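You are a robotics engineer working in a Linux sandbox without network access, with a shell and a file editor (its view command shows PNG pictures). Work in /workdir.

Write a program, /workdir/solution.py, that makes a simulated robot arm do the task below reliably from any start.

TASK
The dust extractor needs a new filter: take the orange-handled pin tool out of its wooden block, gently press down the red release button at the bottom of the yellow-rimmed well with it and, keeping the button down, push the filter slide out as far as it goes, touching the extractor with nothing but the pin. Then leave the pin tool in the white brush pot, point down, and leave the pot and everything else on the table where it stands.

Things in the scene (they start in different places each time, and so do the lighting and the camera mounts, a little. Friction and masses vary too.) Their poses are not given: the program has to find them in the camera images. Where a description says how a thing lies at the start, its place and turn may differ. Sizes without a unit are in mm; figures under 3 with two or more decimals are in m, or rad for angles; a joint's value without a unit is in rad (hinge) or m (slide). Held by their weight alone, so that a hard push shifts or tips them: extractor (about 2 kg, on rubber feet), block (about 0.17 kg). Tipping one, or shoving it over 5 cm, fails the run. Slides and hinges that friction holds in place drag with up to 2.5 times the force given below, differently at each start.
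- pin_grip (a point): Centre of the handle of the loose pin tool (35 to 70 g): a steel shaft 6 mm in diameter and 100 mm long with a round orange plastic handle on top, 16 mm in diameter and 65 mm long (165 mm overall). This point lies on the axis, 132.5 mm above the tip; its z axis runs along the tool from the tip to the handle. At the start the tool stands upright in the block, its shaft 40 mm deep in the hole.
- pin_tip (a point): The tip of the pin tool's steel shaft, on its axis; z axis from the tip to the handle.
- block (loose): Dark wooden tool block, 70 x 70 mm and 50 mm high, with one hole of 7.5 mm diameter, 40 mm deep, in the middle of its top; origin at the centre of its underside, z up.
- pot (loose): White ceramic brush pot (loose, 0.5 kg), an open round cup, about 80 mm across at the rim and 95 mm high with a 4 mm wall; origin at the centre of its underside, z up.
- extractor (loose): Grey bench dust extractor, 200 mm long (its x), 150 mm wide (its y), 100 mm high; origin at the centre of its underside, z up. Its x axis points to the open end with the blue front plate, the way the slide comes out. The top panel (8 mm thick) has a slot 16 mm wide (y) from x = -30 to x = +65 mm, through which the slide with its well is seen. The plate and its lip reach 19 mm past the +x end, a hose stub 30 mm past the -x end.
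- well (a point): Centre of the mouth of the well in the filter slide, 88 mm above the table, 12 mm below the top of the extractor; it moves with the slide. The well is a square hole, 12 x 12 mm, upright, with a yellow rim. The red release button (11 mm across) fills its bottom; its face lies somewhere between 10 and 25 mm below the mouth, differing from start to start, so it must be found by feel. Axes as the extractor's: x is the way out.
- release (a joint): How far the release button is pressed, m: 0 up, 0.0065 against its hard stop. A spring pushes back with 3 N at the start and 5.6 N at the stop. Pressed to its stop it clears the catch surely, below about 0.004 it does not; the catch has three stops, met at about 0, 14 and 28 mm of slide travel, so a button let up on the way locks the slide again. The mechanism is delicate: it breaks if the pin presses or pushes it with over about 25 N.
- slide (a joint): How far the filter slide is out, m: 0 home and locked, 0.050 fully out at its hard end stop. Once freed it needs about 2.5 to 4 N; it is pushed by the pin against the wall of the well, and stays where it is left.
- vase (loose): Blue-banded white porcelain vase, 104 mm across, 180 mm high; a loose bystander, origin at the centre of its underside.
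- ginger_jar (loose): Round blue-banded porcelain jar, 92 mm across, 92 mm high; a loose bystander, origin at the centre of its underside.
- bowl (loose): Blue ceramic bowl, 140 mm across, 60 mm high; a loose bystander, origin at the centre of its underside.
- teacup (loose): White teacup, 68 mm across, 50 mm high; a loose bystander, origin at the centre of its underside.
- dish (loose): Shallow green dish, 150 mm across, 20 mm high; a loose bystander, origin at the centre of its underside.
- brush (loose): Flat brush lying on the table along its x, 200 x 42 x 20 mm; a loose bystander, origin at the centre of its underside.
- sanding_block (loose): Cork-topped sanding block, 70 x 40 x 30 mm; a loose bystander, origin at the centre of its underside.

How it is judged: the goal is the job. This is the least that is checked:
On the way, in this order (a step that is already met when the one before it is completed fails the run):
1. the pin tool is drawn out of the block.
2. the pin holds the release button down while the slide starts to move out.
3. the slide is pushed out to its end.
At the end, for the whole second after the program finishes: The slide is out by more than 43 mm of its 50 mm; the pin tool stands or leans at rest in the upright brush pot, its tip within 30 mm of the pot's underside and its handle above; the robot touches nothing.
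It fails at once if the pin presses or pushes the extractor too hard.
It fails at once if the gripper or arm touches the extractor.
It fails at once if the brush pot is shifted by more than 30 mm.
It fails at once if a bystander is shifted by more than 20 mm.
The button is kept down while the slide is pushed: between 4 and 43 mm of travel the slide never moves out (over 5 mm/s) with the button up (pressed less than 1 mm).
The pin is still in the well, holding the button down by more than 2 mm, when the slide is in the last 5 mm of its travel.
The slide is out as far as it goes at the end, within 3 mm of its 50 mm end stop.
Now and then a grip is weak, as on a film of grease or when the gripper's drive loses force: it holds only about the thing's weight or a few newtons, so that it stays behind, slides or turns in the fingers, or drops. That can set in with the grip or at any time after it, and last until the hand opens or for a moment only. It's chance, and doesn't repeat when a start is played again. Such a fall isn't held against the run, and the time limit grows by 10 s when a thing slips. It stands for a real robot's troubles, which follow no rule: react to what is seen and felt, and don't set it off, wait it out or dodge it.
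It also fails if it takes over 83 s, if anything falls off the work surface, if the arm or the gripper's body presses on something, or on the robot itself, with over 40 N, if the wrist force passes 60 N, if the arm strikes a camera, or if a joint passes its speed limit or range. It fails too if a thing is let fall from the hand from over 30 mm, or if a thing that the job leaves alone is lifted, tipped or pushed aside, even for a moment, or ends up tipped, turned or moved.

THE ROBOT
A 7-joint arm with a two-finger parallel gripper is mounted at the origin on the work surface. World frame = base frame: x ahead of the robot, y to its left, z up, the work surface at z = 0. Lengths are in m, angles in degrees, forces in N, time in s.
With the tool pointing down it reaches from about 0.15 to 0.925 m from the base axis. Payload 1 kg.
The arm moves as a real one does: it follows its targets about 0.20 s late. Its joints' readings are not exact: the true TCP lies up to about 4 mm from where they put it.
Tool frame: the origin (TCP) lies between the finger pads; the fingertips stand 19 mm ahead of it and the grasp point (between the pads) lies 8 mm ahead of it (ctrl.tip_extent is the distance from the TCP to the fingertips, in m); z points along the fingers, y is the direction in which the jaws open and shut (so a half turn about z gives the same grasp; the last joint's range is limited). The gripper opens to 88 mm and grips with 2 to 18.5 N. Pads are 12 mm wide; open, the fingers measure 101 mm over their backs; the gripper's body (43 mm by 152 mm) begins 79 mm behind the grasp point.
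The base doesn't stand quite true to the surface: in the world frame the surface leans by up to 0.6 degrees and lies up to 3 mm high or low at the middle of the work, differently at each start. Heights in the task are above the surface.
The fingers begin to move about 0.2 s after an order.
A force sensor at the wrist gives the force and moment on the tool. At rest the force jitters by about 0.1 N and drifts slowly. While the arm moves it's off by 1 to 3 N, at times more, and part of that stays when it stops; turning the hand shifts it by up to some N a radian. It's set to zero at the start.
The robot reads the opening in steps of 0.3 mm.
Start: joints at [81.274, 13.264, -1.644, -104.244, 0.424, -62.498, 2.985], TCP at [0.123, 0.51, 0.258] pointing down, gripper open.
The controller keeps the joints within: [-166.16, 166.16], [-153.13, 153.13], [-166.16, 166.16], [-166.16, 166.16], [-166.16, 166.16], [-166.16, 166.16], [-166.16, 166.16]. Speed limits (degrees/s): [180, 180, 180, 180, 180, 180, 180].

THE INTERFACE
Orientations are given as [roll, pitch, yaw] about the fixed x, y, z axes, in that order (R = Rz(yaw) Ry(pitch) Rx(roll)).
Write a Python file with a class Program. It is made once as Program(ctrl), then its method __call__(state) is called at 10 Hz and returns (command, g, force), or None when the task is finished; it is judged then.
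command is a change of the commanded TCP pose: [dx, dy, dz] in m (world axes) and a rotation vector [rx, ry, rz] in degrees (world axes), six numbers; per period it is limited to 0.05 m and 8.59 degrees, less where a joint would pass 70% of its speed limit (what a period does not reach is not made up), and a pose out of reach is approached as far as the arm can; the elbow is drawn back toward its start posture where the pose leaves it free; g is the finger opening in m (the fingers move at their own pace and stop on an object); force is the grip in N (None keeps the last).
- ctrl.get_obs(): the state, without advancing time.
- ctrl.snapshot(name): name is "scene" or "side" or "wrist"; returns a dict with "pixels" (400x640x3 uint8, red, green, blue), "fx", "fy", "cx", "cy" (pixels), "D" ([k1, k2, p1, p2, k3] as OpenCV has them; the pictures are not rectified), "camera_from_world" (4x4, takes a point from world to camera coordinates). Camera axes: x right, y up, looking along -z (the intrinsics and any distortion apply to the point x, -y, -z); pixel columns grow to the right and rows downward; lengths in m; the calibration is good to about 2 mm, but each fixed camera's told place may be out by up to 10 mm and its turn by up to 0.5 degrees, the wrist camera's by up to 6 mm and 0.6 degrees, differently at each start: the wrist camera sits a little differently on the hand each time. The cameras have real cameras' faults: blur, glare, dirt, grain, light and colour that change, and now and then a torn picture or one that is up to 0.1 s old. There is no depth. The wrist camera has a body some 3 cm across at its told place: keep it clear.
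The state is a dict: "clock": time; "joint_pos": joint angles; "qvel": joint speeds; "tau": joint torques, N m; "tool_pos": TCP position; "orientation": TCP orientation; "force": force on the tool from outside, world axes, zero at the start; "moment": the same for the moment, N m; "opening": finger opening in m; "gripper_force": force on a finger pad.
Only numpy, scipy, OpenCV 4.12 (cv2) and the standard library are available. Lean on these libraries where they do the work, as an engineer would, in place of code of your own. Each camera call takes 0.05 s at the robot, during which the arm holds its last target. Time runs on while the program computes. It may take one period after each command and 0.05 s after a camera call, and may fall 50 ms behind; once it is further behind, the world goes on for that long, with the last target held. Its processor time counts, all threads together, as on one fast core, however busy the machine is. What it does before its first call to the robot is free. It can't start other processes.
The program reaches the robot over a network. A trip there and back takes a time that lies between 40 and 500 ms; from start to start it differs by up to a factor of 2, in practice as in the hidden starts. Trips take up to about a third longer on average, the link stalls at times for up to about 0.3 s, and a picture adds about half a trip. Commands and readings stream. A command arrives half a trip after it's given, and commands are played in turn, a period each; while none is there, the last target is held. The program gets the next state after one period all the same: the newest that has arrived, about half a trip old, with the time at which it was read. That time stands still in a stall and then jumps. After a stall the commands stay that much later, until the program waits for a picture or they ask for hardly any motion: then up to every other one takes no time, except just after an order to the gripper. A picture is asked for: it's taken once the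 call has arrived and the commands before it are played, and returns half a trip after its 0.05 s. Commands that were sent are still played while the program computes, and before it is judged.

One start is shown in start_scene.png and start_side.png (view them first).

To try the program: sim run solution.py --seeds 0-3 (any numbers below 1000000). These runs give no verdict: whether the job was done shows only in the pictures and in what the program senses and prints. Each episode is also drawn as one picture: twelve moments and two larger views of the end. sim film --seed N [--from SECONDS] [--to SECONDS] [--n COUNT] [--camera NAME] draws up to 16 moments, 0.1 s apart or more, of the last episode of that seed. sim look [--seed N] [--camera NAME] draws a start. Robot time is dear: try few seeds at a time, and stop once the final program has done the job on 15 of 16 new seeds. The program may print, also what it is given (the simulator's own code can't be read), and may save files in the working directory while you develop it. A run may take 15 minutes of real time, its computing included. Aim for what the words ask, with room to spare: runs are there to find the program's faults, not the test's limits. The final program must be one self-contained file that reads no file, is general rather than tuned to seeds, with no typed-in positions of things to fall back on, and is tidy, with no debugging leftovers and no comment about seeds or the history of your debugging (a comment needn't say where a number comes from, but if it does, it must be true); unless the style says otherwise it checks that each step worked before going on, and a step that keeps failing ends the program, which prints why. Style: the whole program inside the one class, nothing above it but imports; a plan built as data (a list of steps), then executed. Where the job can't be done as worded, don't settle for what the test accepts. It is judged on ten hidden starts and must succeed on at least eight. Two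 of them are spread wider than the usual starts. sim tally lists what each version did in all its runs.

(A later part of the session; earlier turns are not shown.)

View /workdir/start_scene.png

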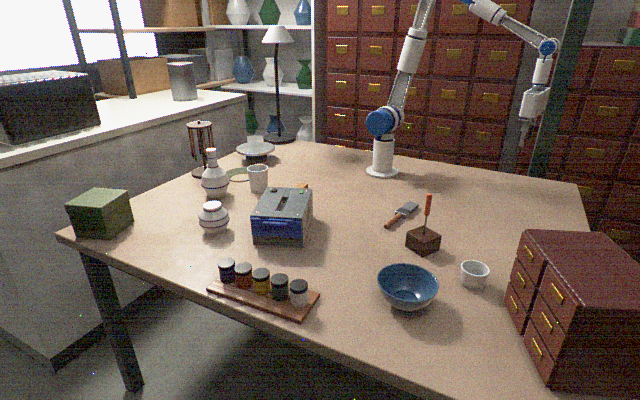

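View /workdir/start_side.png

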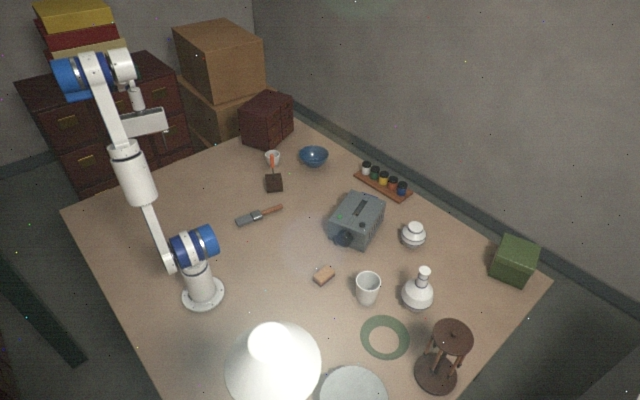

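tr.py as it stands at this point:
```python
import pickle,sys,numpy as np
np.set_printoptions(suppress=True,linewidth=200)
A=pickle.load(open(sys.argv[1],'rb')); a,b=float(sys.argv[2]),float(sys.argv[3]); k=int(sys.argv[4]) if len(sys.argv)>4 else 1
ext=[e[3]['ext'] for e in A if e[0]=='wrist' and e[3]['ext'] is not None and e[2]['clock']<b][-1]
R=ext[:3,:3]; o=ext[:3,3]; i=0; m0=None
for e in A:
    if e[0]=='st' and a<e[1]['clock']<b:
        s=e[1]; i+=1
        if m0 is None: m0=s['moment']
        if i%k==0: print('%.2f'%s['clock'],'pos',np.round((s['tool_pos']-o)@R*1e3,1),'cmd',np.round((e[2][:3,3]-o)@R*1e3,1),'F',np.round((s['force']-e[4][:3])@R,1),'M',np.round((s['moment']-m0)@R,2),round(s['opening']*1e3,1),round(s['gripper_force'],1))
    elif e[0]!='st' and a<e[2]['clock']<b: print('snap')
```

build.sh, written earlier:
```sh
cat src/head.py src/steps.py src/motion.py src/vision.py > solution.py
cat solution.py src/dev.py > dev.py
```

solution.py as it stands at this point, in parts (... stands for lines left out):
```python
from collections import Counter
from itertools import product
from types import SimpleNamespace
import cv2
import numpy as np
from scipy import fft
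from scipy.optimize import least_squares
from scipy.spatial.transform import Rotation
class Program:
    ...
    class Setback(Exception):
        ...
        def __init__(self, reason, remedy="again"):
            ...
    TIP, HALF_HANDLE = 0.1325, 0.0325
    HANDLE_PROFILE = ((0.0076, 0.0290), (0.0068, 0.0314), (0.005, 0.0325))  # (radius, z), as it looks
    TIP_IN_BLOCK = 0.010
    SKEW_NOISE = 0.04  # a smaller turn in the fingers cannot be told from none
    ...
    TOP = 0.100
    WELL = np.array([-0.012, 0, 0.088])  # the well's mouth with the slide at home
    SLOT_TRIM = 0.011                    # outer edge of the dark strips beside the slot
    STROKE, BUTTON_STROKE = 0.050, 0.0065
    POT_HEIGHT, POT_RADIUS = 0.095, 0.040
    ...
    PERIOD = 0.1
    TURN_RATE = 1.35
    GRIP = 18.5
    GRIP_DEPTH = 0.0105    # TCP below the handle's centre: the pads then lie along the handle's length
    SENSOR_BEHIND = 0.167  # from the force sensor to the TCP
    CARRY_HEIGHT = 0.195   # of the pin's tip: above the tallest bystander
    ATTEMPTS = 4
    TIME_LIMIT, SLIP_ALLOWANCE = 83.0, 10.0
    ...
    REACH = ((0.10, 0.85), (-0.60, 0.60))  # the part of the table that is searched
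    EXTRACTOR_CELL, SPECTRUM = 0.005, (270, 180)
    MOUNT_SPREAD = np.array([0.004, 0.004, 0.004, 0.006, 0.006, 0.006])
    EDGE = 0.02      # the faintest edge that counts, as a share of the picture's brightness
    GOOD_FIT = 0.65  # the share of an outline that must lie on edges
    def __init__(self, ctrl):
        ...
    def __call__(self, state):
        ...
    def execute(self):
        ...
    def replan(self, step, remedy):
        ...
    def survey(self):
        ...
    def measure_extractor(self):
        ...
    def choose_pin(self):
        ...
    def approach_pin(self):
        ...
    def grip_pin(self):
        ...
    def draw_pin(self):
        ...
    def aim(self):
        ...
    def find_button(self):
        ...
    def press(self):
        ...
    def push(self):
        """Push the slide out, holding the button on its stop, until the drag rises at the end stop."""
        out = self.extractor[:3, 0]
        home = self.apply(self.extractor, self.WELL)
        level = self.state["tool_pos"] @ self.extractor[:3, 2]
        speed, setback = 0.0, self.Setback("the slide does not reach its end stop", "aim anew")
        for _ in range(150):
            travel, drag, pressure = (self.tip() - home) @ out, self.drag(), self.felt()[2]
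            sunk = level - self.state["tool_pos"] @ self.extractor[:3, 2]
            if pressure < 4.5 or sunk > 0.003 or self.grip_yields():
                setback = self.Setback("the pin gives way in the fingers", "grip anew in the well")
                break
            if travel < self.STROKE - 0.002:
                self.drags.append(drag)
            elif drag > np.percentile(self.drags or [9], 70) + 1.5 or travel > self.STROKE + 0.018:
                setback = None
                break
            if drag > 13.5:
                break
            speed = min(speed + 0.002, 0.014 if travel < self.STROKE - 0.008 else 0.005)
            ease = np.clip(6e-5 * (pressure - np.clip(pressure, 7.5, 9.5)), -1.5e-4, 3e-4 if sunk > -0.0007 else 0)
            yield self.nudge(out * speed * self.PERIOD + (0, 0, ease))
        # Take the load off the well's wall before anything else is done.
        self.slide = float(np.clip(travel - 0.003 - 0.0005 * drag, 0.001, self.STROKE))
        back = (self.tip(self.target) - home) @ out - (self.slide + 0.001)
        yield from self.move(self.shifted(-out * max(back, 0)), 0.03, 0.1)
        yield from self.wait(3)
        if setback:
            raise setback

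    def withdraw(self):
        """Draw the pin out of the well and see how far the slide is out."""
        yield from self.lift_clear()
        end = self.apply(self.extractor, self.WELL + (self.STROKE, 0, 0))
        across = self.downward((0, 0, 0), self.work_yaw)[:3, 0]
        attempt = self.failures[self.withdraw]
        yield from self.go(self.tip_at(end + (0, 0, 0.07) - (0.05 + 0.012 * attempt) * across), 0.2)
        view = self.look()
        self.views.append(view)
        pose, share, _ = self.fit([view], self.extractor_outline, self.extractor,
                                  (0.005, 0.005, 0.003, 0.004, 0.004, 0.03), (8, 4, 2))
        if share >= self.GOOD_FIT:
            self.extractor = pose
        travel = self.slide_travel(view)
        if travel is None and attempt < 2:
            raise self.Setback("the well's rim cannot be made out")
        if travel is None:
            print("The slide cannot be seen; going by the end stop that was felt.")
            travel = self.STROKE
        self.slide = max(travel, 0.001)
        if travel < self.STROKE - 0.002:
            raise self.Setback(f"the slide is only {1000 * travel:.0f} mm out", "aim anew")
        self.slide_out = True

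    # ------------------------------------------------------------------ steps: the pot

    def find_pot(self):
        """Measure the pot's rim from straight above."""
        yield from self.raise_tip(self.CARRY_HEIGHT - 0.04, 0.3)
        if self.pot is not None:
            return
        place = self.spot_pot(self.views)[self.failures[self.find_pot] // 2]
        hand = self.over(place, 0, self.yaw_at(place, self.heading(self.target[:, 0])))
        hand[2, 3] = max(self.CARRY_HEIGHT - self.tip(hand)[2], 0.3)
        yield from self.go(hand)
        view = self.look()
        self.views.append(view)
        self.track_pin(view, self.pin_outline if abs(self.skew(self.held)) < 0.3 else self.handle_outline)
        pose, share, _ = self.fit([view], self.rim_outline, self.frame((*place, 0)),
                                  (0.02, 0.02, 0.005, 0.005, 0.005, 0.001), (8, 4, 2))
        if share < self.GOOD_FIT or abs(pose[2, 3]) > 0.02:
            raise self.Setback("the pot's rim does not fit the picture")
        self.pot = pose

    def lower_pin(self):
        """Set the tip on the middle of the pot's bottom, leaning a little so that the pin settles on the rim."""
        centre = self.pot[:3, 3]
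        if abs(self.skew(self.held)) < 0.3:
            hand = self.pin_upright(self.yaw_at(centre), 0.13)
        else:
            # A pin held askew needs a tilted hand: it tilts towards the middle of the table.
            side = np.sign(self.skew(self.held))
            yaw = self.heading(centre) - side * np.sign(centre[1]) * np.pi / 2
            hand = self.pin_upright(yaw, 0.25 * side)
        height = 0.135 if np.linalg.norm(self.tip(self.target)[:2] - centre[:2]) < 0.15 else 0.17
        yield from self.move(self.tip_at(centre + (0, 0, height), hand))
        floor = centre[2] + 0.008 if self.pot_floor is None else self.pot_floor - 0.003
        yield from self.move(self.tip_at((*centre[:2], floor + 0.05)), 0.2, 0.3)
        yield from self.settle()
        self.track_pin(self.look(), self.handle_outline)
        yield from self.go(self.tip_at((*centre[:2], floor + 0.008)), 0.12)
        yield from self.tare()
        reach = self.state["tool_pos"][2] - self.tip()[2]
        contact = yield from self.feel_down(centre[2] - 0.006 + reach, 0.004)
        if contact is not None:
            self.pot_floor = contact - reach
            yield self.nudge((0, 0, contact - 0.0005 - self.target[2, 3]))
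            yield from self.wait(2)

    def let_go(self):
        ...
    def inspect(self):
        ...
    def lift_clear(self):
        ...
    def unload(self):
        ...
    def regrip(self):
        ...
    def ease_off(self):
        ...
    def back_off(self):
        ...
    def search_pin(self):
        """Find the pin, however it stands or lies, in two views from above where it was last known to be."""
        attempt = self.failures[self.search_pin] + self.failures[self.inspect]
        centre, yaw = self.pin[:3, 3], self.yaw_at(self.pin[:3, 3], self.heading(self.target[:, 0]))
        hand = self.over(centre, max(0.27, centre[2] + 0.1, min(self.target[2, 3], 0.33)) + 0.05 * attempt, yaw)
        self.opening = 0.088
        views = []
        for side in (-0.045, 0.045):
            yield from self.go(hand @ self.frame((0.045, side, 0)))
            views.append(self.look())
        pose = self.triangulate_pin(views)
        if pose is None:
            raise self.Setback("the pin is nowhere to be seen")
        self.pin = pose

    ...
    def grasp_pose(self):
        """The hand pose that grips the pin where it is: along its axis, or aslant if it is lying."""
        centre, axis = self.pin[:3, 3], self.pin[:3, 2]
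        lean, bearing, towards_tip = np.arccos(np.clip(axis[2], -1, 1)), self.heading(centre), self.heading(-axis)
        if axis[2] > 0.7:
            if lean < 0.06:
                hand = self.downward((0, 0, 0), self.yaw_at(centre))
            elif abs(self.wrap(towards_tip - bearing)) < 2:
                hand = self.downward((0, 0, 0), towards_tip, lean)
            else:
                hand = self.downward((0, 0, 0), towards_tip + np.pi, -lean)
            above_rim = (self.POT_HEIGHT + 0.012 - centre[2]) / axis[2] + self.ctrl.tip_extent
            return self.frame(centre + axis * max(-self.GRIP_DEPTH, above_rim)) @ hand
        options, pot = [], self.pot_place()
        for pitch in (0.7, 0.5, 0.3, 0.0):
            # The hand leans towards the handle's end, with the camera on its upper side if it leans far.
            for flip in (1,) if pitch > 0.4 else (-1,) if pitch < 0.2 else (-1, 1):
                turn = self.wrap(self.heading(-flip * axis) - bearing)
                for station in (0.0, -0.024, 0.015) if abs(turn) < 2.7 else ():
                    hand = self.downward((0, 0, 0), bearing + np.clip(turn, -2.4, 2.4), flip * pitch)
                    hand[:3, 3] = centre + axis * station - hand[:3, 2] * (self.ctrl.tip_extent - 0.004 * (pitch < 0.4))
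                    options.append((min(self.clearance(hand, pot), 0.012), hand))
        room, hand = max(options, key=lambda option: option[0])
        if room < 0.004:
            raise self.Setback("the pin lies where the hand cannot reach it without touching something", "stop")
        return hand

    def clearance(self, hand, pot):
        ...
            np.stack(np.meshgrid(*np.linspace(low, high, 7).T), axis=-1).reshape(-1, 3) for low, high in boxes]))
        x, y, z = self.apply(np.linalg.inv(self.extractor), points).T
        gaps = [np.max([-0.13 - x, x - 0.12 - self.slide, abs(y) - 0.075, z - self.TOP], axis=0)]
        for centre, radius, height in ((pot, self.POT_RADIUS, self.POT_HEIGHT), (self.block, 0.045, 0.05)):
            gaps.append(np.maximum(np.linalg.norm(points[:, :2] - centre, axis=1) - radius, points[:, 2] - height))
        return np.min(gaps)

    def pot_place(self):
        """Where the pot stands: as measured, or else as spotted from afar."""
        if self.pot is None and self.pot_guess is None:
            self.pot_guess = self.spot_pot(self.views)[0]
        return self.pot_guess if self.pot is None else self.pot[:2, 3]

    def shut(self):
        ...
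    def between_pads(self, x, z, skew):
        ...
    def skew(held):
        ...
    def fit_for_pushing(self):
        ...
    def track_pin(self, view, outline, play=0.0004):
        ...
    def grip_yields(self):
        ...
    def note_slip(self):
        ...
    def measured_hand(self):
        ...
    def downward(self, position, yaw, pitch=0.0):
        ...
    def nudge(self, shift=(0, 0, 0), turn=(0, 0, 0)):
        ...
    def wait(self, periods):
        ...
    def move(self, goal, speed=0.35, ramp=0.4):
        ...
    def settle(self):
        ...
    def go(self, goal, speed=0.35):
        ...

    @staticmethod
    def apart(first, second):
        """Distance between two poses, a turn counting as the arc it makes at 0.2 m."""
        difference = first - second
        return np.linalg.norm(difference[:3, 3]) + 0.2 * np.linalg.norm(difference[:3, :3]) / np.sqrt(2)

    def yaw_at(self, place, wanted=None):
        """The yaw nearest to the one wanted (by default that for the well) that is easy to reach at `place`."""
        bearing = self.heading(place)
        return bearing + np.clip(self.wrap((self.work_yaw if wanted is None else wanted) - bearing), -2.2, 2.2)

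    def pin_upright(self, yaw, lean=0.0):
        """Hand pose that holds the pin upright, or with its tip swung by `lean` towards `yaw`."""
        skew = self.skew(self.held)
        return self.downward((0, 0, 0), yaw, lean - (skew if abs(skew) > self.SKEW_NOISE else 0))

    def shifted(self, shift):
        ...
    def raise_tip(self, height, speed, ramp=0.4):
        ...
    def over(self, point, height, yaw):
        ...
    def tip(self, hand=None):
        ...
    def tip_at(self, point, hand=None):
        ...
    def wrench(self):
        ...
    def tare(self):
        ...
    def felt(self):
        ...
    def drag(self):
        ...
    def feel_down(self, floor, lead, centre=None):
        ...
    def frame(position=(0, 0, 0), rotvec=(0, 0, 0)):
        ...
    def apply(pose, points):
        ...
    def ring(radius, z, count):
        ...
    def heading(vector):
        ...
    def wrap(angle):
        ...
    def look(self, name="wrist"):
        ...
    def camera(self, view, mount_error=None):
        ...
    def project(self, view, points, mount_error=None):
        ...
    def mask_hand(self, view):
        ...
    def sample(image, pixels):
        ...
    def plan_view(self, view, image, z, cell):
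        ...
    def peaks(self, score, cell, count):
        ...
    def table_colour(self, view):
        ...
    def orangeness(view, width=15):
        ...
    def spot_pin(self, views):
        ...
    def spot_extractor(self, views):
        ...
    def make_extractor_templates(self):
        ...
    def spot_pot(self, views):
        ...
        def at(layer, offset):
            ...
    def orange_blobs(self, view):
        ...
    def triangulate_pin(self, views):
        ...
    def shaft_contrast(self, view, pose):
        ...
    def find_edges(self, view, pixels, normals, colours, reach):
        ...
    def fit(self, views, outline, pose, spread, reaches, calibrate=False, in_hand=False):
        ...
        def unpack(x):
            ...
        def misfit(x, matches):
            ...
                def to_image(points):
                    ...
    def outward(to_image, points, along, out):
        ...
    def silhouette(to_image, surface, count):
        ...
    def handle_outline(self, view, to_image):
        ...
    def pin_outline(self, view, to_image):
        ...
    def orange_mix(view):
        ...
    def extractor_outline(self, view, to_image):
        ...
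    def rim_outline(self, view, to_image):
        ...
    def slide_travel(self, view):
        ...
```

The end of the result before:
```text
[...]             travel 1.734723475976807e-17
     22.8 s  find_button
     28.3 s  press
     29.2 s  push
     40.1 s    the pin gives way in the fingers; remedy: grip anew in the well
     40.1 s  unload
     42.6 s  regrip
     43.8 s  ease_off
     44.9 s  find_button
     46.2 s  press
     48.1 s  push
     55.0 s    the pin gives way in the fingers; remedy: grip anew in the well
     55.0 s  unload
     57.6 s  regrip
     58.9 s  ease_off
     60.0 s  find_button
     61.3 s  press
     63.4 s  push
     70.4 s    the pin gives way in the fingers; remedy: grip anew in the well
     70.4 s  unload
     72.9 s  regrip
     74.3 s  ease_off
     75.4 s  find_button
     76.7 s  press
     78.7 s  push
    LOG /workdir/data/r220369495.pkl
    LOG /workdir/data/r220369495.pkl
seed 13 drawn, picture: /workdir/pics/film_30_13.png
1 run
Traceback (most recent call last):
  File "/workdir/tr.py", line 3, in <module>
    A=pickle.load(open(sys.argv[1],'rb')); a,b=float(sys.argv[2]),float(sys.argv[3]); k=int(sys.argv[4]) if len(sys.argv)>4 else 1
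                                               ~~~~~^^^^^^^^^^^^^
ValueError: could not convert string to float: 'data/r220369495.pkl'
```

```bash
cd /workdir; python3 tr.py data/r220369495.pkl 33 41 2
```

```text
33.16 pos [ 32.4  -0.4 189.4] cmd [ 39.5  -0.8 189. ] F [-3.   0.6  8.4] M [0.01 0.   0.01] 15.5 18.5
33.36 pos [ 35.2  -0.4 189.3] cmd [ 40.5  -0.8 189. ] F [-2.9  0.2  8.2] M [-0.    0.01 -0.01] 15.5 18.5
33.56 pos [ 37.1  -0.4 189.3] cmd [ 41.5  -0.8 189. ] F [-2.9  0.3  8.2] M [ 0.   -0.02 -0.01] 15.5 18.5
33.74 pos [ 38.1  -0.4 189.3] cmd [ 42.5  -0.8 189. ] F [-2.9  0.3  8.2] M [-0.01 -0.01 -0.  ] 15.5 18.5
33.95 pos [ 39.2  -0.4 189.3] cmd [ 43.5  -0.8 189. ] F [-3.   0.4  8.4] M [-0.   -0.01  0.  ] 15.5 18.5
34.17 pos [ 40.3  -0.4 189.3] cmd [ 44.5  -0.8 189. ] F [-2.9  0.5  8.4] M [-0.01 -0.02 -0.  ] 15.5 18.5
34.37 pos [ 41.3  -0.4 189.3] cmd [ 45.5  -0.8 189. ] F [-3.1  0.5  8.3] M [ 0.   -0.01  0.01] 15.5 18.5
34.55 pos [ 42.2  -0.4 189.3] cmd [ 46.5  -0.8 189. ] F [-3.2  0.4  8.3] M [-0.01 -0.02  0.  ] 15.5 18.5
34.76 pos [ 42.7  -0.4 189.3] cmd [ 47.5  -0.8 189. ] F [-4.2  0.4  9.2] M [-0.01  0.28 -0.  ] 15.5 18.5
34.96 pos [ 43.2  -0.4 189.3] cmd [ 48.5  -0.8 189.1] F [-5.1  0.3 10.3] M [-0.04  0.57  0.  ] 15.5 18.5
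35.13 pos [ 43.6  -0.3 189.2] cmd [ 49.5  -0.8 189.3] F [-5.9  0.3 11.1] M [-0.06  0.8   0.  ] 15.8 18.6
35.37 pos [ 44.1  -0.3 189.2] cmd [ 50.5  -0.8 189.5] F [-6.9  0.1 12. ] M [-0.09  1.08 -0.  ] 15.8 18.6
35.56 pos [ 44.6  -0.3 189.2] cmd [ 51.5  -0.8 189.9] F [-7.6  0.2 12.4] M [-0.1   1.26 -0.01] 15.8 18.6
35.76 pos [ 45.1  -0.3 189.2] cmd [ 52.5  -0.8 190.2] F [-8.   0.  12.4] M [-0.11  1.41 -0.01] 16.0 18.6
35.92 pos [ 45.5  -0.3 189.2] cmd [ 53.5  -0.8 190.6] F [-8.4  0.  12.1] M [-0.11  1.51 -0.01] 16.0 18.7
36.14 pos [ 46.1  -0.3 189.2] cmd [ 54.5  -0.8 190.8] F [-8.4 -0.1 11.7] M [-0.11  1.59 -0.02] 16.0 18.7
36.31 pos [ 46.6  -0.4 189.2] cmd [ 55.5  -0.8 191.1] F [-8.8  0.1 11.4] M [-0.11  1.66 -0.02] 16.3 18.7
36.57 pos [ 47.3  -0.4 189.2] cmd [ 56.5  -0.8 191.2] F [-9.1  0.1 10.7] M [-0.12  1.78 -0.  ] 16.3 18.8
36.76 pos [ 47.9  -0.5 189.1] cmd [ 57.5  -0.8 191.3] F [-9.2 -0.  10. ] M [-0.12  1.72 -0.02] 16.6 18.8
36.96 pos [ 48.4  -0.5 189.1] cmd [ 58.5  -0.8 191.4] F [-9.5  0.1  9.9] M [-0.12  1.83 -0.01] 16.9 18.9
37.15 pos [ 49.2  -0.5 189. ] cmd [ 59.5  -0.8 191.4] F [-9.4 -0.1  9.4] M [-0.13  1.82 -0.01] 16.9 18.9
37.37 pos [ 50.   -0.5 188.9] cmd [ 60.5  -0.8 191.5] F [-9.8 -0.1  9.7] M [-0.13  1.87 -0.  ] 17.1 19.0
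37.56 pos [ 50.8  -0.5 188.9] cmd [ 61.5  -0.8 191.5] F [-10.1   0.1   9.6] M [-0.13  1.94 -0.01] 17.7 19.1
37.77 pos [ 51.7  -0.5 188.9] cmd [ 62.5  -0.8 191.5] F [-10.2  -0.1   8.6] M [-0.14  1.95 -0.01] 18.0 19.1
37.96 pos [ 52.5  -0.6 188.8] cmd [ 63.5  -0.8 191.5] F [-10.4   0.    9.4] M [-0.14  2.02 -0.  ] 18.2 19.2
38.16 pos [ 53.5  -0.5 188.7] cmd [ 64.5  -0.8 191.5] F [-10.2  -0.1   8.9] M [-0.15  2.05 -0.  ] 18.5 19.3
38.36 pos [ 54.4  -0.5 188.7] cmd [ 65.5  -0.8 191.5] F [-10.3  -0.1   9. ] M [-0.14  2.09 -0.01] 18.8 19.4
38.55 pos [ 55.2  -0.6 188.5] cmd [ 66.5  -0.8 191.5] F [-10.2  -0.1   9. ] M [-0.14  2.08 -0.01] 19.0 19.4
38.77 pos [ 56.1  -0.6 188.4] cmd [ 65.6  -0.8 191.5] F [-10.2  -0.1   8.8] M [-0.14  2.09 -0.02] 19.6 19.5
38.97 pos [ 57.   -0.6 188.2] cmd [ 60.   -0.8 191.5] F [-10.2  -0.    8.6] M [-0.14  2.11 -0.01] 19.9 19.5
39.15 pos [ 57.6  -0.6 188.1] cmd [ 54.5  -0.8 191.5] F [-10.6  -0.2   8.6] M [-0.13  2.2  -0.02] 20.1 19.7
39.35 pos [ 57.3  -0.8 188.2] cmd [ 48.9  -0.8 191.5] F [-10.    0.    9.1] M [-0.13  2.09 -0.02] 19.9 19.5
39.57 pos [ 53.9  -1.1 188.5] cmd [ 43.3  -0.8 191.5] F [-7.5 -0.3  7.4] M [-0.13  1.34 -0.  ] 18.8 18.6
39.77 pos [ 50.1  -0.8 188.9] cmd [ 39.2  -0.8 191.5] F [-5.2  0.2  5.6] M [-0.12  0.6  -0.01] 17.7 18.1
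39.95 pos [ 46.5  -0.5 189.5] cmd [ 39.2  -0.8 191.5] F [-3.9 -0.   4.3] M [-0.13  0.27 -0.01] 16.6 18.1
40.14 pos [ 43.3  -0.6 191.2] cmd [ 39.2  -0.8 191.5] F [-2.2  0.2  3.9] M [-0.09 -0.18 -0.01] 15.8 18.3
40.34 pos [ 41.7  -0.8 192.7] cmd [ 39.2  -0.8 191.5] F [0.  0.1 3.8] M [-0.08 -0.8  -0.  ] 15.5 18.4
snap
40.92 pos [ 39.7  -0.8 192. ] cmd [ 40.2  -0.9 192.2] F [1.3 0.1 3.9] M [-0.11 -1.14 -0.  ] 15.5 18.4
```

```bash
cd /workdir; python3 - <<'E'
def cut(s,a,b,new):
    i=s.index(a); j=s.index(b,i); return s[:i]+new+s[j:]
def rep(s,a,b):
    assert a in s,a
    return s.replace(a,b)
s=open('src/steps.py').read()
s=rep(s,"""            if pressure < 4.5 or sunk > 0.003 or self.grip_yields():
                setback = self.Setback("the pin gives way in the fingers", "grip anew in the well")
                break
            if travel < self.STROKE - 0.002:
                self.drags.append(drag)
            elif drag > np.percentile(self.drags or [9], 70) + 1.5 or travel > self.STROKE + 0.018:
                setback = None
                break
""","""            if travel < self.STROKE - 0.002:
                self.drags.append(drag)
            elif drag > np.percentile(self.drags or [7], 70) + 1.5 or travel > self.STROKE + 0.015:
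                setback = None
                break
            if pressure < 4.5 or sunk > 0.003 or self.grip_yields():
                setback = self.Setback("the pin gives way in the fingers", "grip anew in the well")
                break
""")
s=rep(s,"hand = self.over(place, 0, self.yaw_at(place, self.heading(self.target[:, 0])))","hand = self.over(place, 0, self.heading(self.pot_hand(place)[:, 0]))")
s=cut(s,"        if abs(self.skew(self.held)) < 0.3:\n            hand = self.pin_upright","        height = 0.135","        hand = self.pot_hand(centre)\n")
s=rep(s,"    def pot_place(self):",'''    def pot_hand(self, place):
        """How the hand is turned to set the pin in the pot: its body keeps to the table's inner side."""
        bearing, skew = self.heading(place), self.skew(self.held)
        if abs(skew) < 0.3:
            return self.pin_upright(bearing, 0.13)
        return self.pin_upright(bearing - np.sign(skew * place[1]) * np.pi / 2, 0.25 * np.sign(skew))

    def pot_place(self):''')
s=rep(s,"hand = self.downward((0, 0, 0), self.yaw_at(centre))","hand = self.downward((0, 0, 0), bearing)")
s=rep(s,"""        centre, yaw = self.pin[:3, 3], self.yaw_at(self.pin[:3, 3], self.heading(self.target[:, 0]))
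""","""        centre, bearing = self.pin[:3, 3], self.heading(self.pin[:3, 3])
        yaw = bearing + np.clip(self.wrap(self.heading(self.target[:, 0]) - bearing), -2.2, 2.2)
""")
open('src/steps.py','w').write(s)
s=open('src/motion.py').read()
s=cut(s,"    def yaw_at","    def pin_upright","")
open('src/motion.py','w').write(s)
E
sh build.sh; awk 'length>120{print FILENAME": "FNR": "length}' solution.py; python3 -m pyflakes solution.py 2>&1 | head; cat solution.py
```

```text
solution.py: 213: 125
solution.py: 938: 121
from collections import Counter
from itertools import product
from types import SimpleNamespace

import cv2
import numpy as np
from scipy import fft
from scipy.optimize import least_squares
from scipy.spatial.transform import Rotation


class Program:
    """Opens the dust extractor's filter slide with the pin tool and leaves the tool in the brush pot.

    Things are found roughly from above, then measured by fitting their outlines to the wrist camera's
    pictures. The button, the slide's end stop and the pot's bottom are found by feel.
    Each step is a generator of commands. A step that did not work raises a Setback, which names the
    remedy: the plan to carry on with. Lengths are in m, angles in rad, forces in N.
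    """

    class Setback(Exception):
        """A step did not work. `remedy` is a key for `replan`."""

        def __init__(self, reason, remedy="again"):
            super().__init__(reason)
            self.remedy = remedy

    # The pin. Its frame lies at the handle's centre, z from the tip to the handle.
    TIP, HALF_HANDLE = 0.1325, 0.0325
    HANDLE_PROFILE = ((0.0076, 0.0290), (0.0068, 0.0314), (0.005, 0.0325))  # (radius, z), as it looks
    TIP_IN_BLOCK = 0.010
    SKEW_NOISE = 0.04  # a smaller turn in the fingers cannot be told from none

    # The extractor, in its own frame, and the pot.
    TOP = 0.100
    WELL = np.array([-0.012, 0, 0.088])  # the well's mouth with the slide at home
    SLOT_TRIM = 0.011                    # outer edge of the dark strips beside the slot
    STROKE, BUTTON_STROKE = 0.050, 0.0065
    POT_HEIGHT, POT_RADIUS = 0.095, 0.040

    # The robot.
    PERIOD = 0.1
    TURN_RATE = 1.35
    GRIP = 18.5
    GRIP_DEPTH = 0.0105    # TCP below the handle's centre: the pads then lie along the handle's length
    SENSOR_BEHIND = 0.167  # from the force sensor to the TCP
    CARRY_HEIGHT = 0.195   # of the pin's tip: above the tallest bystander
    ATTEMPTS = 4
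    TIME_LIMIT, SLIP_ALLOWANCE = 83.0, 10.0

    # Vision.
    REACH = ((0.10, 0.85), (-0.60, 0.60))  # the part of the table that is searched
    EXTRACTOR_CELL, SPECTRUM = 0.005, (270, 180)
    MOUNT_SPREAD = np.array([0.004, 0.004, 0.004, 0.006, 0.006, 0.006])
    EDGE = 0.02      # the faintest edge that counts, as a share of the picture's brightness
    GOOD_FIT = 0.65  # the share of an outline that must lie on edges

    def __init__(self, ctrl):
        self.ctrl = ctrl
        self.state = None
        self.target = None              # commanded hand pose
        self.opening = 0.088            # commanded finger opening
        self.zero = np.zeros(6)         # force and moment that count as no contact
        self.mount = None               # told pose of the wrist camera in the tool frame
        self.mount_error = np.zeros(6)
        self.views, self.fixed_views = [], []
        self.extractor = self.block = self.pot = self.pot_guess = None
        self.pin = None                 # the pin's pose in the world while it is not held
        self.held = None                # the pin's pose in the tool frame while it is held
        self.gripped = None             # the same, just after the fingers shut
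        self.regrips = 0
        self.grasp = self.pin_view = None  # the planned grip, and the picture it was planned from
        self.pot_floor = None           # height at which the pin's tip met the pot's bottom
        self.work_yaw = None            # the hand's yaw at the well
        self.well = self.button = None  # the mouth, and the TCP's height when the button was met
        self.slide, self.slide_out = 0.0, False
        self.drags = []                 # the slide's resistance along its way
        self.deadline = self.TIME_LIMIT
        self.failures = Counter()
        self.extractor_templates = self.make_extractor_templates()

        self.prepare = [self.survey, self.measure_extractor, self.choose_pin]
        self.fetch = [self.approach_pin, self.grip_pin, self.draw_pin]
        self.open_slide = [self.aim, self.find_button, self.press, self.push, self.withdraw]
        self.put_away = [self.find_pot, self.lower_pin, self.let_go]
        self.plan = self.prepare + self.fetch + self.open_slide + self.put_away + [self.inspect]
        self.commands = self.execute()

    def __call__(self, state):
        self.state = state
        return next(self.commands, None)

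    # ------------------------------------------------------------------ the plan

    def execute(self):
        self.target = self.measured_hand()
        while self.plan:
            step = self.plan.pop(0)
            print(f"{self.state['clock']:5.1f} s  {step.__name__}")
            try:
                for command in step():
                    yield command
                    if self.held is not None and self.state["opening"] < 0.008:
                        raise self.Setback("the pin has left the fingers", "search")
            except self.Setback as setback:
                self.failures[step] += 1
                if setback.remedy == "stop" or self.failures[step] >= self.ATTEMPTS:
                    print(f"Giving up in {step.__name__}: {setback}.")
                    return
                print(f"{self.state['clock']:5.1f} s    {setback}; remedy: {setback.remedy}")
                self.plan = self.replan(step, setback.remedy)
        print("Finished: the slide is out and the pin is in the pot.")

    def replan(self, step, remedy):
        """The steps that finish the job after `step` met a setback."""
        finish = self.put_away + [self.inspect]
        rest = finish if self.slide_out else self.open_slide + finish
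        search = [self.back_off] + ([self.inspect] if self.slide_out else [self.search_pin] + self.fetch + rest)
        return {
            "again": [step] + self.plan,
            "survey": self.prepare + self.fetch + rest,
            "other pin": [self.choose_pin] + self.fetch + rest,
            "search": search,
            "fetch": self.fetch + rest,
            "grip anew": [self.regrip, self.draw_pin] + rest,
            "grip anew in the well": [self.unload, self.regrip, self.ease_off] + self.open_slide[1:] + finish,
            "grip anew in the pot": self.put_away + [self.search_pin] + self.fetch + rest,
            "aim anew": [self.lift_clear] + rest,
        }[remedy]

    # ------------------------------------------------------------------ steps: looking round

    def survey(self):
        """See the whole table from above."""
        self.fixed_views = [self.look("scene"), self.look("side")]
        if self.mount is None:
            self.look()
        side = 0.15 * (0, 1, -1, 0)[self.failures[self.measure_extractor]]
        yield from self.go(self.downward((0.36, side, 0.42), 0, np.radians(20)), 0.45)
        self.views.append(self.look())
        self.extractor = self.spot_extractor(self.views)

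    def measure_extractor(self):
        """Two close views, half a turn apart, give the extractor's pose and the camera's mounting error."""
        well = self.apply(self.extractor, self.WELL)
        bearing = self.heading(well)
        middle = bearing + np.clip(self.wrap(2 * (self.heading(self.extractor[:, 0]) - bearing)) / 2, -0.6, 0.6)
        pin = self.spot_pin(self.fixed_views + self.views)[0]
        quarter = np.pi / 2 if self.heading(pin) > middle else -np.pi / 2
        for yaw in (middle - quarter, middle + quarter):
            yield from self.go(self.over(well, 0.235, yaw), 0.4)
            self.views.append(self.look())
        pose, share, error = self.fit(self.views[-2:], self.extractor_outline, self.extractor,
                                      (0.02, 0.02, 0.005, 0.008, 0.008, 0.1), (16, 8, 4, 2), calibrate=True)
        if share < self.GOOD_FIT:
            raise self.Setback("the extractor's outline does not fit the pictures", "survey")
        self.extractor, self.mount_error = pose, error
        out = self.heading(pose[:, 0])
        # The jaws shut along the way out, so that the pads' length bears the push on the slide.
        self.work_yaw = min((out - np.pi / 2, out + np.pi / 2),
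                            key=lambda yaw: abs(self.wrap(yaw - bearing - quarter / 3)))

    def choose_pin(self):
        """Take the likeliest place of the pin; two failed looks rule a place out."""
        places = self.spot_pin(self.fixed_views + self.views)
        self.block = places[self.failures[self.approach_pin] // 2]
        self.pin = self.frame((*self.block, self.TIP_IN_BLOCK + self.TIP))
        yield self.nudge()

    # ------------------------------------------------------------------ steps: taking the pin

    def approach_pin(self):
        """Measure the pin from close by and bring the open fingers in front of its handle."""
        self.opening = 0.044
        hover = self.grasp_pose() @ self.frame((-0.03, 0, -0.095))
        if hover[2, 3] < 0.2:
            yield from self.move(self.frame((0, 0, 0.22 - hover[2, 3])) @ hover)
        yield from self.go(hover, 0.45)
        view = self.look()
        self.views.append(view)
        in_block = self.gripped is None and self.failures[self.grip_pin] == 0
        lean = 0.004 if in_block else 0.015
        pose, share, _ = self.fit([view], self.handle_outline, self.pin,
                                  (0.02, 0.02, 0.002, lean, lean, 0.001), (16, 8, 4, 2))
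        if share < self.GOOD_FIT:
            raise self.Setback("the pin's handle is not where it was expected", "other pin" if in_block else "search")
        self.pin, self.pin_view = pose, view
        self.grasp = self.grasp_pose()
        yield from self.move(self.grasp @ self.frame((0, 0, -0.075)))

    def grip_pin(self):
        """Put the fingers round the handle, centre them on a last picture and shut them."""
        lying = self.pin[2, 2] < 0.7
        goal = self.frame((0, 0, 0.01 if lying else 0)) @ self.grasp
        yield from self.go(goal, 0.15)
        view = self.look()
        view.clear[:] = 1
        lean = 0.005 if self.pin[2, 2] > 0.9995 else 0.03
        pose, share, _ = self.fit([self.pin_view, view], self.handle_outline, self.pin,
                                  (0.01, 0.01, 0.005, lean, lean, 0.001), (12, 6, 3, 2))
        if share < self.GOOD_FIT:
            raise self.Setback("the handle is not between the fingers", "search")
        error = goal[:3, 3] + pose[:3, 3] - self.pin[:3, 3] - self.state["tool_pos"]
        self.pin = pose
        if np.linalg.norm(error * (1, 1, 0.3)) > (0.004 if lying else 0.0013):
            yield from self.go(self.shifted(error))
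            error[2] = 0
        if lying:
            # On the table the fingertips feel for the surface; on anything else they keep clear of it.
            yield from self.tare()
            depth = (0.017 if pose[2, 3] < 0.025 else 0.009) - error[2]
            contact = yield from self.feel_down(self.state["tool_pos"][2] - depth, 0.005)
            yield self.nudge((0, 0, (self.state["tool_pos"][2] if contact is None else contact + 0.001) - self.target[2, 3]))
        yield from self.shut()
        view = self.look()
        held = np.linalg.inv(view.hand) @ self.pin
        self.held = self.between_pads(held[0, 3], held[2, 3], self.skew(held))
        self.track_pin(view, self.handle_outline)
        self.gripped = self.held

    def draw_pin(self):
        """Lift a little and see that the pin comes along before drawing it right out."""
        if self.grip_yields():
            raise self.Setback("the grip is weak", "grip anew")
        start, rise = self.target.copy(), 0.022
        yield from self.go(self.shifted((0, 0, rise)), 0.06)
        slip = self.track_pin(self.look(), self.handle_outline)
        if slip > 0.004 or self.grip_yields():
            yield from self.go(self.frame((0, 0, min(slip, rise))) @ start, 0.06)
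            raise self.Setback("the pin slides in the fingers", "grip anew")
        self.regrips = 0
        yield from self.move(self.shifted((0, 0, 0.03)), 0.12, 0.3)
        yield from self.raise_tip(self.CARRY_HEIGHT, 0.3)

    # ------------------------------------------------------------------ steps: the slide

    def aim(self):
        """Measure the pin's tip and the well in one picture, then bring the tip over the well."""
        if not self.fit_for_pushing():
            raise self.Setback("the pin is held too badly to push with", "grip anew in the pot")
        hand = self.pin_upright(self.work_yaw)
        across = self.downward((0, 0, 0), self.work_yaw)[:3, 0]
        beside = self.apply(self.extractor, self.WELL + (self.slide, 0, 0.055)) - 0.04 * across
        yield from self.go(self.tip_at(beside, hand))
        view = self.look()
        self.views.append(view)
        if self.track_pin(view, self.pin_outline) > 0.006:
            self.note_slip()
            raise self.Setback("the pin has moved in the fingers")
        pose, share, _ = self.fit([view], self.extractor_outline, self.extractor,
                                  (0.003, 0.003, 0.003, 0.004, 0.004, 0.02), (6, 3, 2))
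        if share < self.GOOD_FIT:
            raise self.Setback("the extractor's outline does not fit the picture")
        self.extractor = pose
        travel = self.slide_travel(view)
        if travel is not None and self.slide > 0:
            self.slide = travel
        sidestep = (0, 0.003, -0.003, 0)[self.failures[self.find_button]]
        self.well = self.apply(pose, self.WELL + (self.slide, 0, 0)) + sidestep * across
        yield from self.go(self.tip_at(self.well + (0, 0, 0.016)), 0.15)
        yield from self.tare()

    def find_button(self):
        """Feel down the well: slowly past the mouth, where the tip could meet the rim, then faster."""
        mouth = self.well[2] + self.state["tool_pos"][2] - self.tip()[2]
        self.button = yield from self.feel_down(mouth - 0.004, 0.004, self.well)
        if self.button is None:
            self.button = yield from self.feel_down(mouth - 0.031, 0.007 if self.slide == 0 else 0.004)
        if self.button is None:
            raise self.Setback("the pin gives way in the fingers", "grip anew in the well")
        if self.button > mouth - 0.004:
            raise self.Setback("the tip has missed the well", "aim anew")

    def press(self):
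        """Press the button until its hard stop is felt. With the slide part way out it may be down already."""
        at_home = self.slide == 0
        aim = self.button - self.BUTTON_STROKE - 0.0014
        while self.target[2, 3] > aim + 1e-4 and self.felt()[2] < 7.2:
            yield self.nudge((0, 0, max(aim - self.target[2, 3], -0.001 if at_home else -0.0004)))
        if self.felt()[2] >= 7.2:
            yield self.nudge((0, 0, max(self.state["tool_pos"][2] - 0.002 - self.target[2, 3], 0)))
        yield from self.wait(4)
        for _ in range(40):
            pressed = self.button - self.state["tool_pos"][2]
            if pressed > self.BUTTON_STROKE + 0.004 or self.grip_yields():
                raise self.Setback("the pin gives way in the fingers", "grip anew in the well")
< truncated lines 289-865 >
...0, turns[np.argmax(scores.max(axis=(1, 2)))]))

    def make_extractor_templates(self):
        """Spectra of plan-view templates of the extractor at every turn; layers: grey, dark, bluish."""
        v, u = np.meshgrid(*[fft.fftfreq(size) * size * self.EXTRACTOR_CELL for size in self.SPECTRUM], indexing="ij")
        turns, kernels = np.radians(np.arange(0, 360, 7.5)), []
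        for turn in turns:
            x, y = u * np.cos(turn) + v * np.sin(turn), v * np.cos(turn) - u * np.sin(turn)
            top = (abs(x) < 0.1) & (abs(y) < 0.075)
            around = (abs(x) < 0.12) & (abs(y) < 0.095) & ~top
            slot = (abs(x - 0.0175) < 0.0475) & (abs(y) < 0.008)
            plate = (abs(x - 0.106) < 0.008) & (abs(y) < 0.04)
            top, around, slot, plate = (part / part.sum() for part in (top, around, slot, plate))
            kernels.append([top - 0.7 * around, 2 * (slot - top), plate - top])
        return turns, fft.rfft2(np.array(kernels, np.float32)).conj()

    def spot_pot(self, views):
        """Places where the wrist views agree on a white ring, free of blue, of the rim's size and height."""
        cell, votes, weights = 0.003, 0, 0
        spokes, square = self.ring(1 / cell, 0, 16)[:, :2], np.ones((3, 3), np.uint8)

        def at(layer, offset):
            return np.roll(layer, -np.round(offset[::-1]).astype(int), axis=(0, 1))

        for view in views:
            logs = np.log(view.image / view.table + 0.1).astype(np.float32)
            logs = self.plan_view(view, logs, self.POT_HEIGHT, cell)
            bluish = logs[..., 2] - logs[..., 0]
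            pale = 0.5 * (logs.min(axis=2) + logs[..., 2]) + 0.25 * bluish
            crest = cv2.dilate(pale, square)
            white = np.clip(2 + 4 * crest, 0, 1) * np.clip(0.6 + 4 * cv2.dilate(bluish, square), 0, 1)
            blue = cv2.dilate(np.clip(bluish - 0.45, 0, 0.3), square)
            score = 0
            for spoke in spokes:
                rim = at(crest, 0.038 * spoke)
                outer, inner = (np.clip(rim - at(pale, radius * spoke), 0, 0.2) for radius in (0.048, 0.028))
                score += at(white, 0.038 * spoke) * (outer + inner + 2 * np.minimum(outer, inner))
                score -= 2 * at(blue, 0.038 * spoke)
            seen = cv2.blur(self.plan_view(view, view.clear, self.POT_HEIGHT, cell), (27, 27)) ** 4
            votes, weights = votes + seen * score / len(spokes), weights + seen
        return self.peaks(votes / (weights + 0.5), cell, 3)

    def orange_blobs(self, view):
        """The most strongly orange patches of a view, as (strength, centre, end-to-end vector) in pixels."""
        orange = self.orangeness(view, 41) * view.clear
        blobs = []
        for level in (0.14, 0.25):
            _, labels, stats, centres = cv2.connectedComponentsWithStats((orange > level).astype(np.uint8))
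            for label in np.flatnonzero((stats[:, 4] > 25) & (stats[:, 4] < 2500)):
                rows, columns = np.nonzero(labels == label)
                variances, directions = np.linalg.eigh(np.cov(columns, rows))
                length, width = np.sqrt(12 * np.abs(variances[::-1]))
                blobs.append((np.percentile(orange[rows, columns], 75), centres[label],
                              directions[:, 1] * (length - 0.75 * width)))
        return sorted(blobs, key=lambda blob: -blob[0])[:6]

    def triangulate_pin(self, views):
        """The pin's pose from a pair of orange patches that is the handle in two views, or None."""
        matrices = [view.K @ np.linalg.inv(self.camera(view))[:3] for view in views]
        axes = np.vstack([self.ring(np.sin(lean), np.cos(lean), 72) for lean in np.radians(np.arange(0, 110, 5))])
        guesses = []
        for pair in product(*(self.orange_blobs(view) for view in views)):
            point = cv2.triangulatePoints(*matrices, pair[0][1], pair[1][1])[:, 0]
            centre, misfit = point[:3] / point[3], 0
            for view, (_, middle, span) in zip(views, pair):
                ends = self.project(view, centre + np.array([axes, -axes]) * self.HALF_HANDLE)
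                misfit += np.minimum(*(np.linalg.norm(ends[0] - ends[1] + way * span, axis=1) for way in (-1, 1)))
                misfit += 2 * np.linalg.norm(self.project(view, centre) - middle)
            if -0.02 < centre[2] < 0.24:
                guesses.append((misfit.min() - 60 * (pair[0][0] + pair[1][0]), centre, axes[np.argmin(misfit)]))
        for _, centre, axis in sorted(guesses, key=lambda guess: guess[0])[:3]:
            lean = 0.2
            if centre[2] < 0.018:
                axis, lean = axis * (1, 1, 0), 0.03
            pose = self.frame(centre, Rotation.align_vectors([axis], [(0, 0, 1)])[0].as_rotvec())
            pose, share, _ = self.fit(views, self.handle_outline, pose, (0.01, 0.01, 0.01, lean, lean, 0.001), (8, 4, 2))
            if share < self.GOOD_FIT:
                continue
            if pose[2, 2] > 0.4 and self.apply(pose, (0, 0, -self.TIP))[2] > -0.02:
                return pose
            ways = pose, pose @ self.frame(rotvec=(np.pi, 0, 0))
            contrasts = [sum(self.shaft_contrast(view, way) for view in views) for way in ways]
            if max(contrasts) > 0.03 + 1.5 * min(contrasts):
                return ways[np.argmax(contrasts)]
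        return None

    def shaft_contrast(self, view, pose):
        """How clearly a thin line stands out where the shaft of a pin at this pose would be."""
        axis = self.apply(pose, np.linspace((0, 0, -0.04), (0, 0, -0.11), 15))
        centre = self.project(view, axis)
        across = (centre[-1] - centre[0])[::-1] * [1, -1]
        across /= np.linalg.norm(across)
        flank = 2.2 + 0.003 * view.K[0, 0] / np.linalg.norm(axis[7] - self.camera(view)[:3, 3])
        best = 0.0
        for shift in np.arange(-3, 3.1, 1):
            offsets = shift + flank * np.array([-1, 0, 1])
            left, middle, right = self.sample(view.image, centre + offsets[:, None, None] * across)
            standout = np.sqrt(np.maximum(((middle - left) * (middle - right)).sum(axis=1), 0))
            best = max(best, np.median(standout) / view.table.mean())
        return best

    # ------------------------------------------------------------------ fitting outlines

    def find_edges(self, view, pixels, normals, colours, reach):
        """Search along each normal for the best edge; returns its offset (pixels) and strength.

        A row of `colours` is the mix of red, green and blue that must fall outwards; zeros take any edge."""
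        steps = np.arange(-reach - 1, reach + 1.01, 0.5)
        line = pixels[:, None] + normals[:, None] * steps[:, None]
        tangents = (normals[:, ::-1] * [1, -1])[:, None]
        profile = sum(self.sample(view.image, line + side * tangents) for side in (-1, 0, 1)) / 3
        fall = profile[:, :-2] - profile[:, 2:]
        strength = np.where(colours.any(axis=1)[:, None], np.einsum("nsc,nc->ns", fall, colours),
                            np.linalg.norm(fall, axis=2))
        steps, rows = steps[1:-1], np.arange(len(pixels))
        best = 1 + np.argmax((strength * np.exp(-0.5 * (steps / reach) ** 2))[:, 1:-1], axis=1)
        before, peak, after = (strength[rows, best + k] for k in (-1, 0, 1))
        shift = np.clip(0.5 * (after - before) / np.maximum(2 * peak - before - after, 1e-3), -1, 1)
        return steps[best] + 0.5 * shift, peak / view.image[::8, ::8].mean()

    def fit(self, views, outline, pose, spread, reaches, calibrate=False, in_hand=False):
        """Fit a thing's pose so that its outline lies on the edges in the views.

        `spread` is the prior's width (x, y, z, and turns about them). With `calibrate` the wrist camera's
        mounting error is fitted too; with `in_hand` the pose is in the tool frame.
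        Returns the pose, the share of the outline that found an edge, and the mounting error."""
        spread = np.concatenate([spread, self.MOUNT_SPREAD]) if calibrate else np.array(spread)

        def unpack(x):
            return pose @ self.frame(x[:3], x[3:6]), x[6:] if calibrate else self.mount_error

        def misfit(x, matches):
            placed, error = unpack(x * spread)
            return np.concatenate([
                ((self.project(view, self.apply(view.hand @ placed if in_hand else placed, points), error)
                  - edges) * normals).sum(axis=1) for view, points, normals, edges in matches])

        x = np.zeros(len(spread))
        if calibrate:
            x[6:] = self.mount_error / self.MOUNT_SPREAD
        for reach in reaches:
            placed, error = unpack(x * spread)
            matches, sought = [], 0
            for view in views:
                world = view.hand @ placed if in_hand else placed

                def to_image(points):
                    return self.project(view, self.apply(world, points), error)

                points, normals, colours = outline(view, to_image)
                pixels = to_image(points)
                usable = np.all((pixels > 4) & (pixels < np.array(view.clear.shape[::-1]) - 5), axis=1)
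                if not in_hand:
                    usable &= self.sample(view.clear, pixels[None])[0] > 0.99
                if usable.any():
                    points, normals, colours, pixels = (a[usable] for a in (points, normals, colours, pixels))
                    offset, strength = self.find_edges(view, pixels, normals, colours, reach)
                    edges, good = pixels + normals * offset[:, None], strength > self.EDGE
                    matches.append((view, points[good], normals[good], edges[good]))
                    sought += usable.sum()
            if sum(len(match[1]) for match in matches) < 12:
                return pose, 0.0, self.mount_error
            soft = max(0.4, reach / 6)
            x = least_squares(lambda x: np.concatenate([0.6 * np.arcsinh(misfit(x, matches) / soft), x]),
                              x, method="lm", xtol=1e-3, ftol=1e-3).x
        placed, error = unpack(x * spread)
        return placed, np.sum(abs(misfit(x, matches)) < (2.0 if in_hand else 1.3)) / sought, error

    @staticmethod
    def outward(to_image, points, along, out):
        """Unit image normals of edges that run along `along`, on the side of `out`."""
        pixels = to_image(points)
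        normals = (to_image(points + 1e-3 * along) - pixels)[:, ::-1] * [1, -1]
        normals *= np.sign(((to_image(points + 1e-3 * out) - pixels) * normals).sum(axis=1))[:, None]
        return normals / np.maximum(np.linalg.norm(normals, axis=1), 1e-9)[:, None]

    @staticmethod
    def silhouette(to_image, surface, count):
        """Evenly spaced points on the outline of a convex solid, with their outward image normals."""
        corners = surface[cv2.convexHull(to_image(surface).astype(np.float32), returnPoints=False)[:, 0]]
        corners = np.vstack([corners, corners[:1]])
        length = np.concatenate([[0], np.cumsum(np.linalg.norm(np.diff(to_image(corners), axis=0), axis=1))])
        stations = np.linspace(0, length[-1], count, endpoint=False)
        points = np.column_stack([np.interp(stations, length, column) for column in corners.T])
        pixels = to_image(points)
        normals = (np.roll(pixels, -1, axis=0) - np.roll(pixels, 1, axis=0))[:, ::-1] * [1, -1]
        normals *= np.sign(((pixels - pixels.mean(axis=0)) * normals).sum(axis=1))[:, None]
        return points, normals / np.maximum(np.linalg.norm(normals, axis=1), 1e-9)[:, None]

    def handle_outline(self, view, to_image):
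        """Outline of the pin's handle, a cylinder with rounded ends. The pin's origin is the handle's centre."""
        surface = np.vstack([self.ring(radius, side * z, 32) for side in (-1, 1)
                             for radius, z in self.HANDLE_PROFILE])
        points, normals = self.silhouette(to_image, surface, 56)
        return points, normals, np.tile(self.orange_mix(view), (len(points), 1))

    def pin_outline(self, view, to_image):
        """Outline of the handle and of the shaft's lower half, densest round the tip."""
        surface = np.vstack([self.ring(0.003, z, 16) for z in (-self.TIP, -0.06)])
        points, normals = self.silhouette(to_image, surface, 200)
        at_tip = points[:, 2] < -self.TIP + 1e-4
        keep = at_tip | ((points[:, 2] < -0.07) & (np.arange(len(points)) % 6 == 0))
        shaft = points[keep], normals[keep], np.zeros((keep.sum(), 3))
        return [np.vstack(part) for part in zip(self.handle_outline(view, to_image), shaft)]

    @staticmethod
    def orange_mix(view):
        """The mix of red, green and blue that is zero for the table and high for the handle."""
        red, green, blue = view.table
        return np.array([1, -0.7 * red / green, -0.3 * red / blue])

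    def extractor_outline(self, view, to_image):
        """Edges of the extractor's top panel and the long edges of its slot."""
        any_edge, to_blue, to_dark = (0, 0, 0), (1, 0, -1), (0.6, 0.6, 0.6)
        edges = [((-0.095, y), (0.095, y), (0, y), any_edge, 24) for y in (-0.075, 0.075)]
        edges += [((-0.025, y), (0.06, y), (0, -y), to_dark, 14) for y in (-self.SLOT_TRIM, self.SLOT_TRIM)]
        edges += [((-0.1, -0.07), (-0.1, 0.07), (-1, 0), any_edge, 24),
                  ((0.1, -0.065), (0.1, 0.065), (1, 0), to_blue if self.slide < 0.005 else any_edge, 20)]
        rows = []
        for start, end, out, colour, count in edges:
            points = np.linspace((*start, self.TOP), (*end, self.TOP), count)
            normals = self.outward(to_image, points, points[-1] - points[0], np.append(out, 0))
            rows.append((points, normals, np.tile(colour, (count, 1))))
        return [np.vstack(part) for part in zip(*rows)]

    def rim_outline(self, view, to_image):
        """Outer edge of the pot's rim."""
        points = self.ring(self.POT_RADIUS, self.POT_HEIGHT, 48)
        out = points * [1, 1, 0]
        normals = self.outward(to_image, points, np.cross([0, 0, 1], out), out)
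        return points, normals, np.tile([-0.3, 0.3, 1.0], (len(points), 1))

    def slide_travel(self, view):
        """How far the slide is out, from the well's yellow rim in a view from above the slot."""
        step = 0.0005
        x = np.arange(-0.03, 0.065, step)
        grid = np.stack(np.meshgrid(x, np.linspace(-0.005, 0.005, 9), [self.WELL[2]]), axis=-1)[:, :, 0]
        pixels = self.project(view, self.apply(self.extractor, grid))
        red, green, blue = (self.sample(view.image, pixels).mean(axis=0) / view.table).T
        yellow = (red + green) / 2 - blue
        yellow -= np.median(yellow)
        half = round(0.0074 / step)
        before, after = np.maximum(yellow[:-2 * half], 0), np.maximum(yellow[2 * half:], 0)
        score = np.sqrt(before * after)
        best = np.argmax(score)
        return x[half + best] - self.WELL[0] if score[best] > 0.03 else None
```

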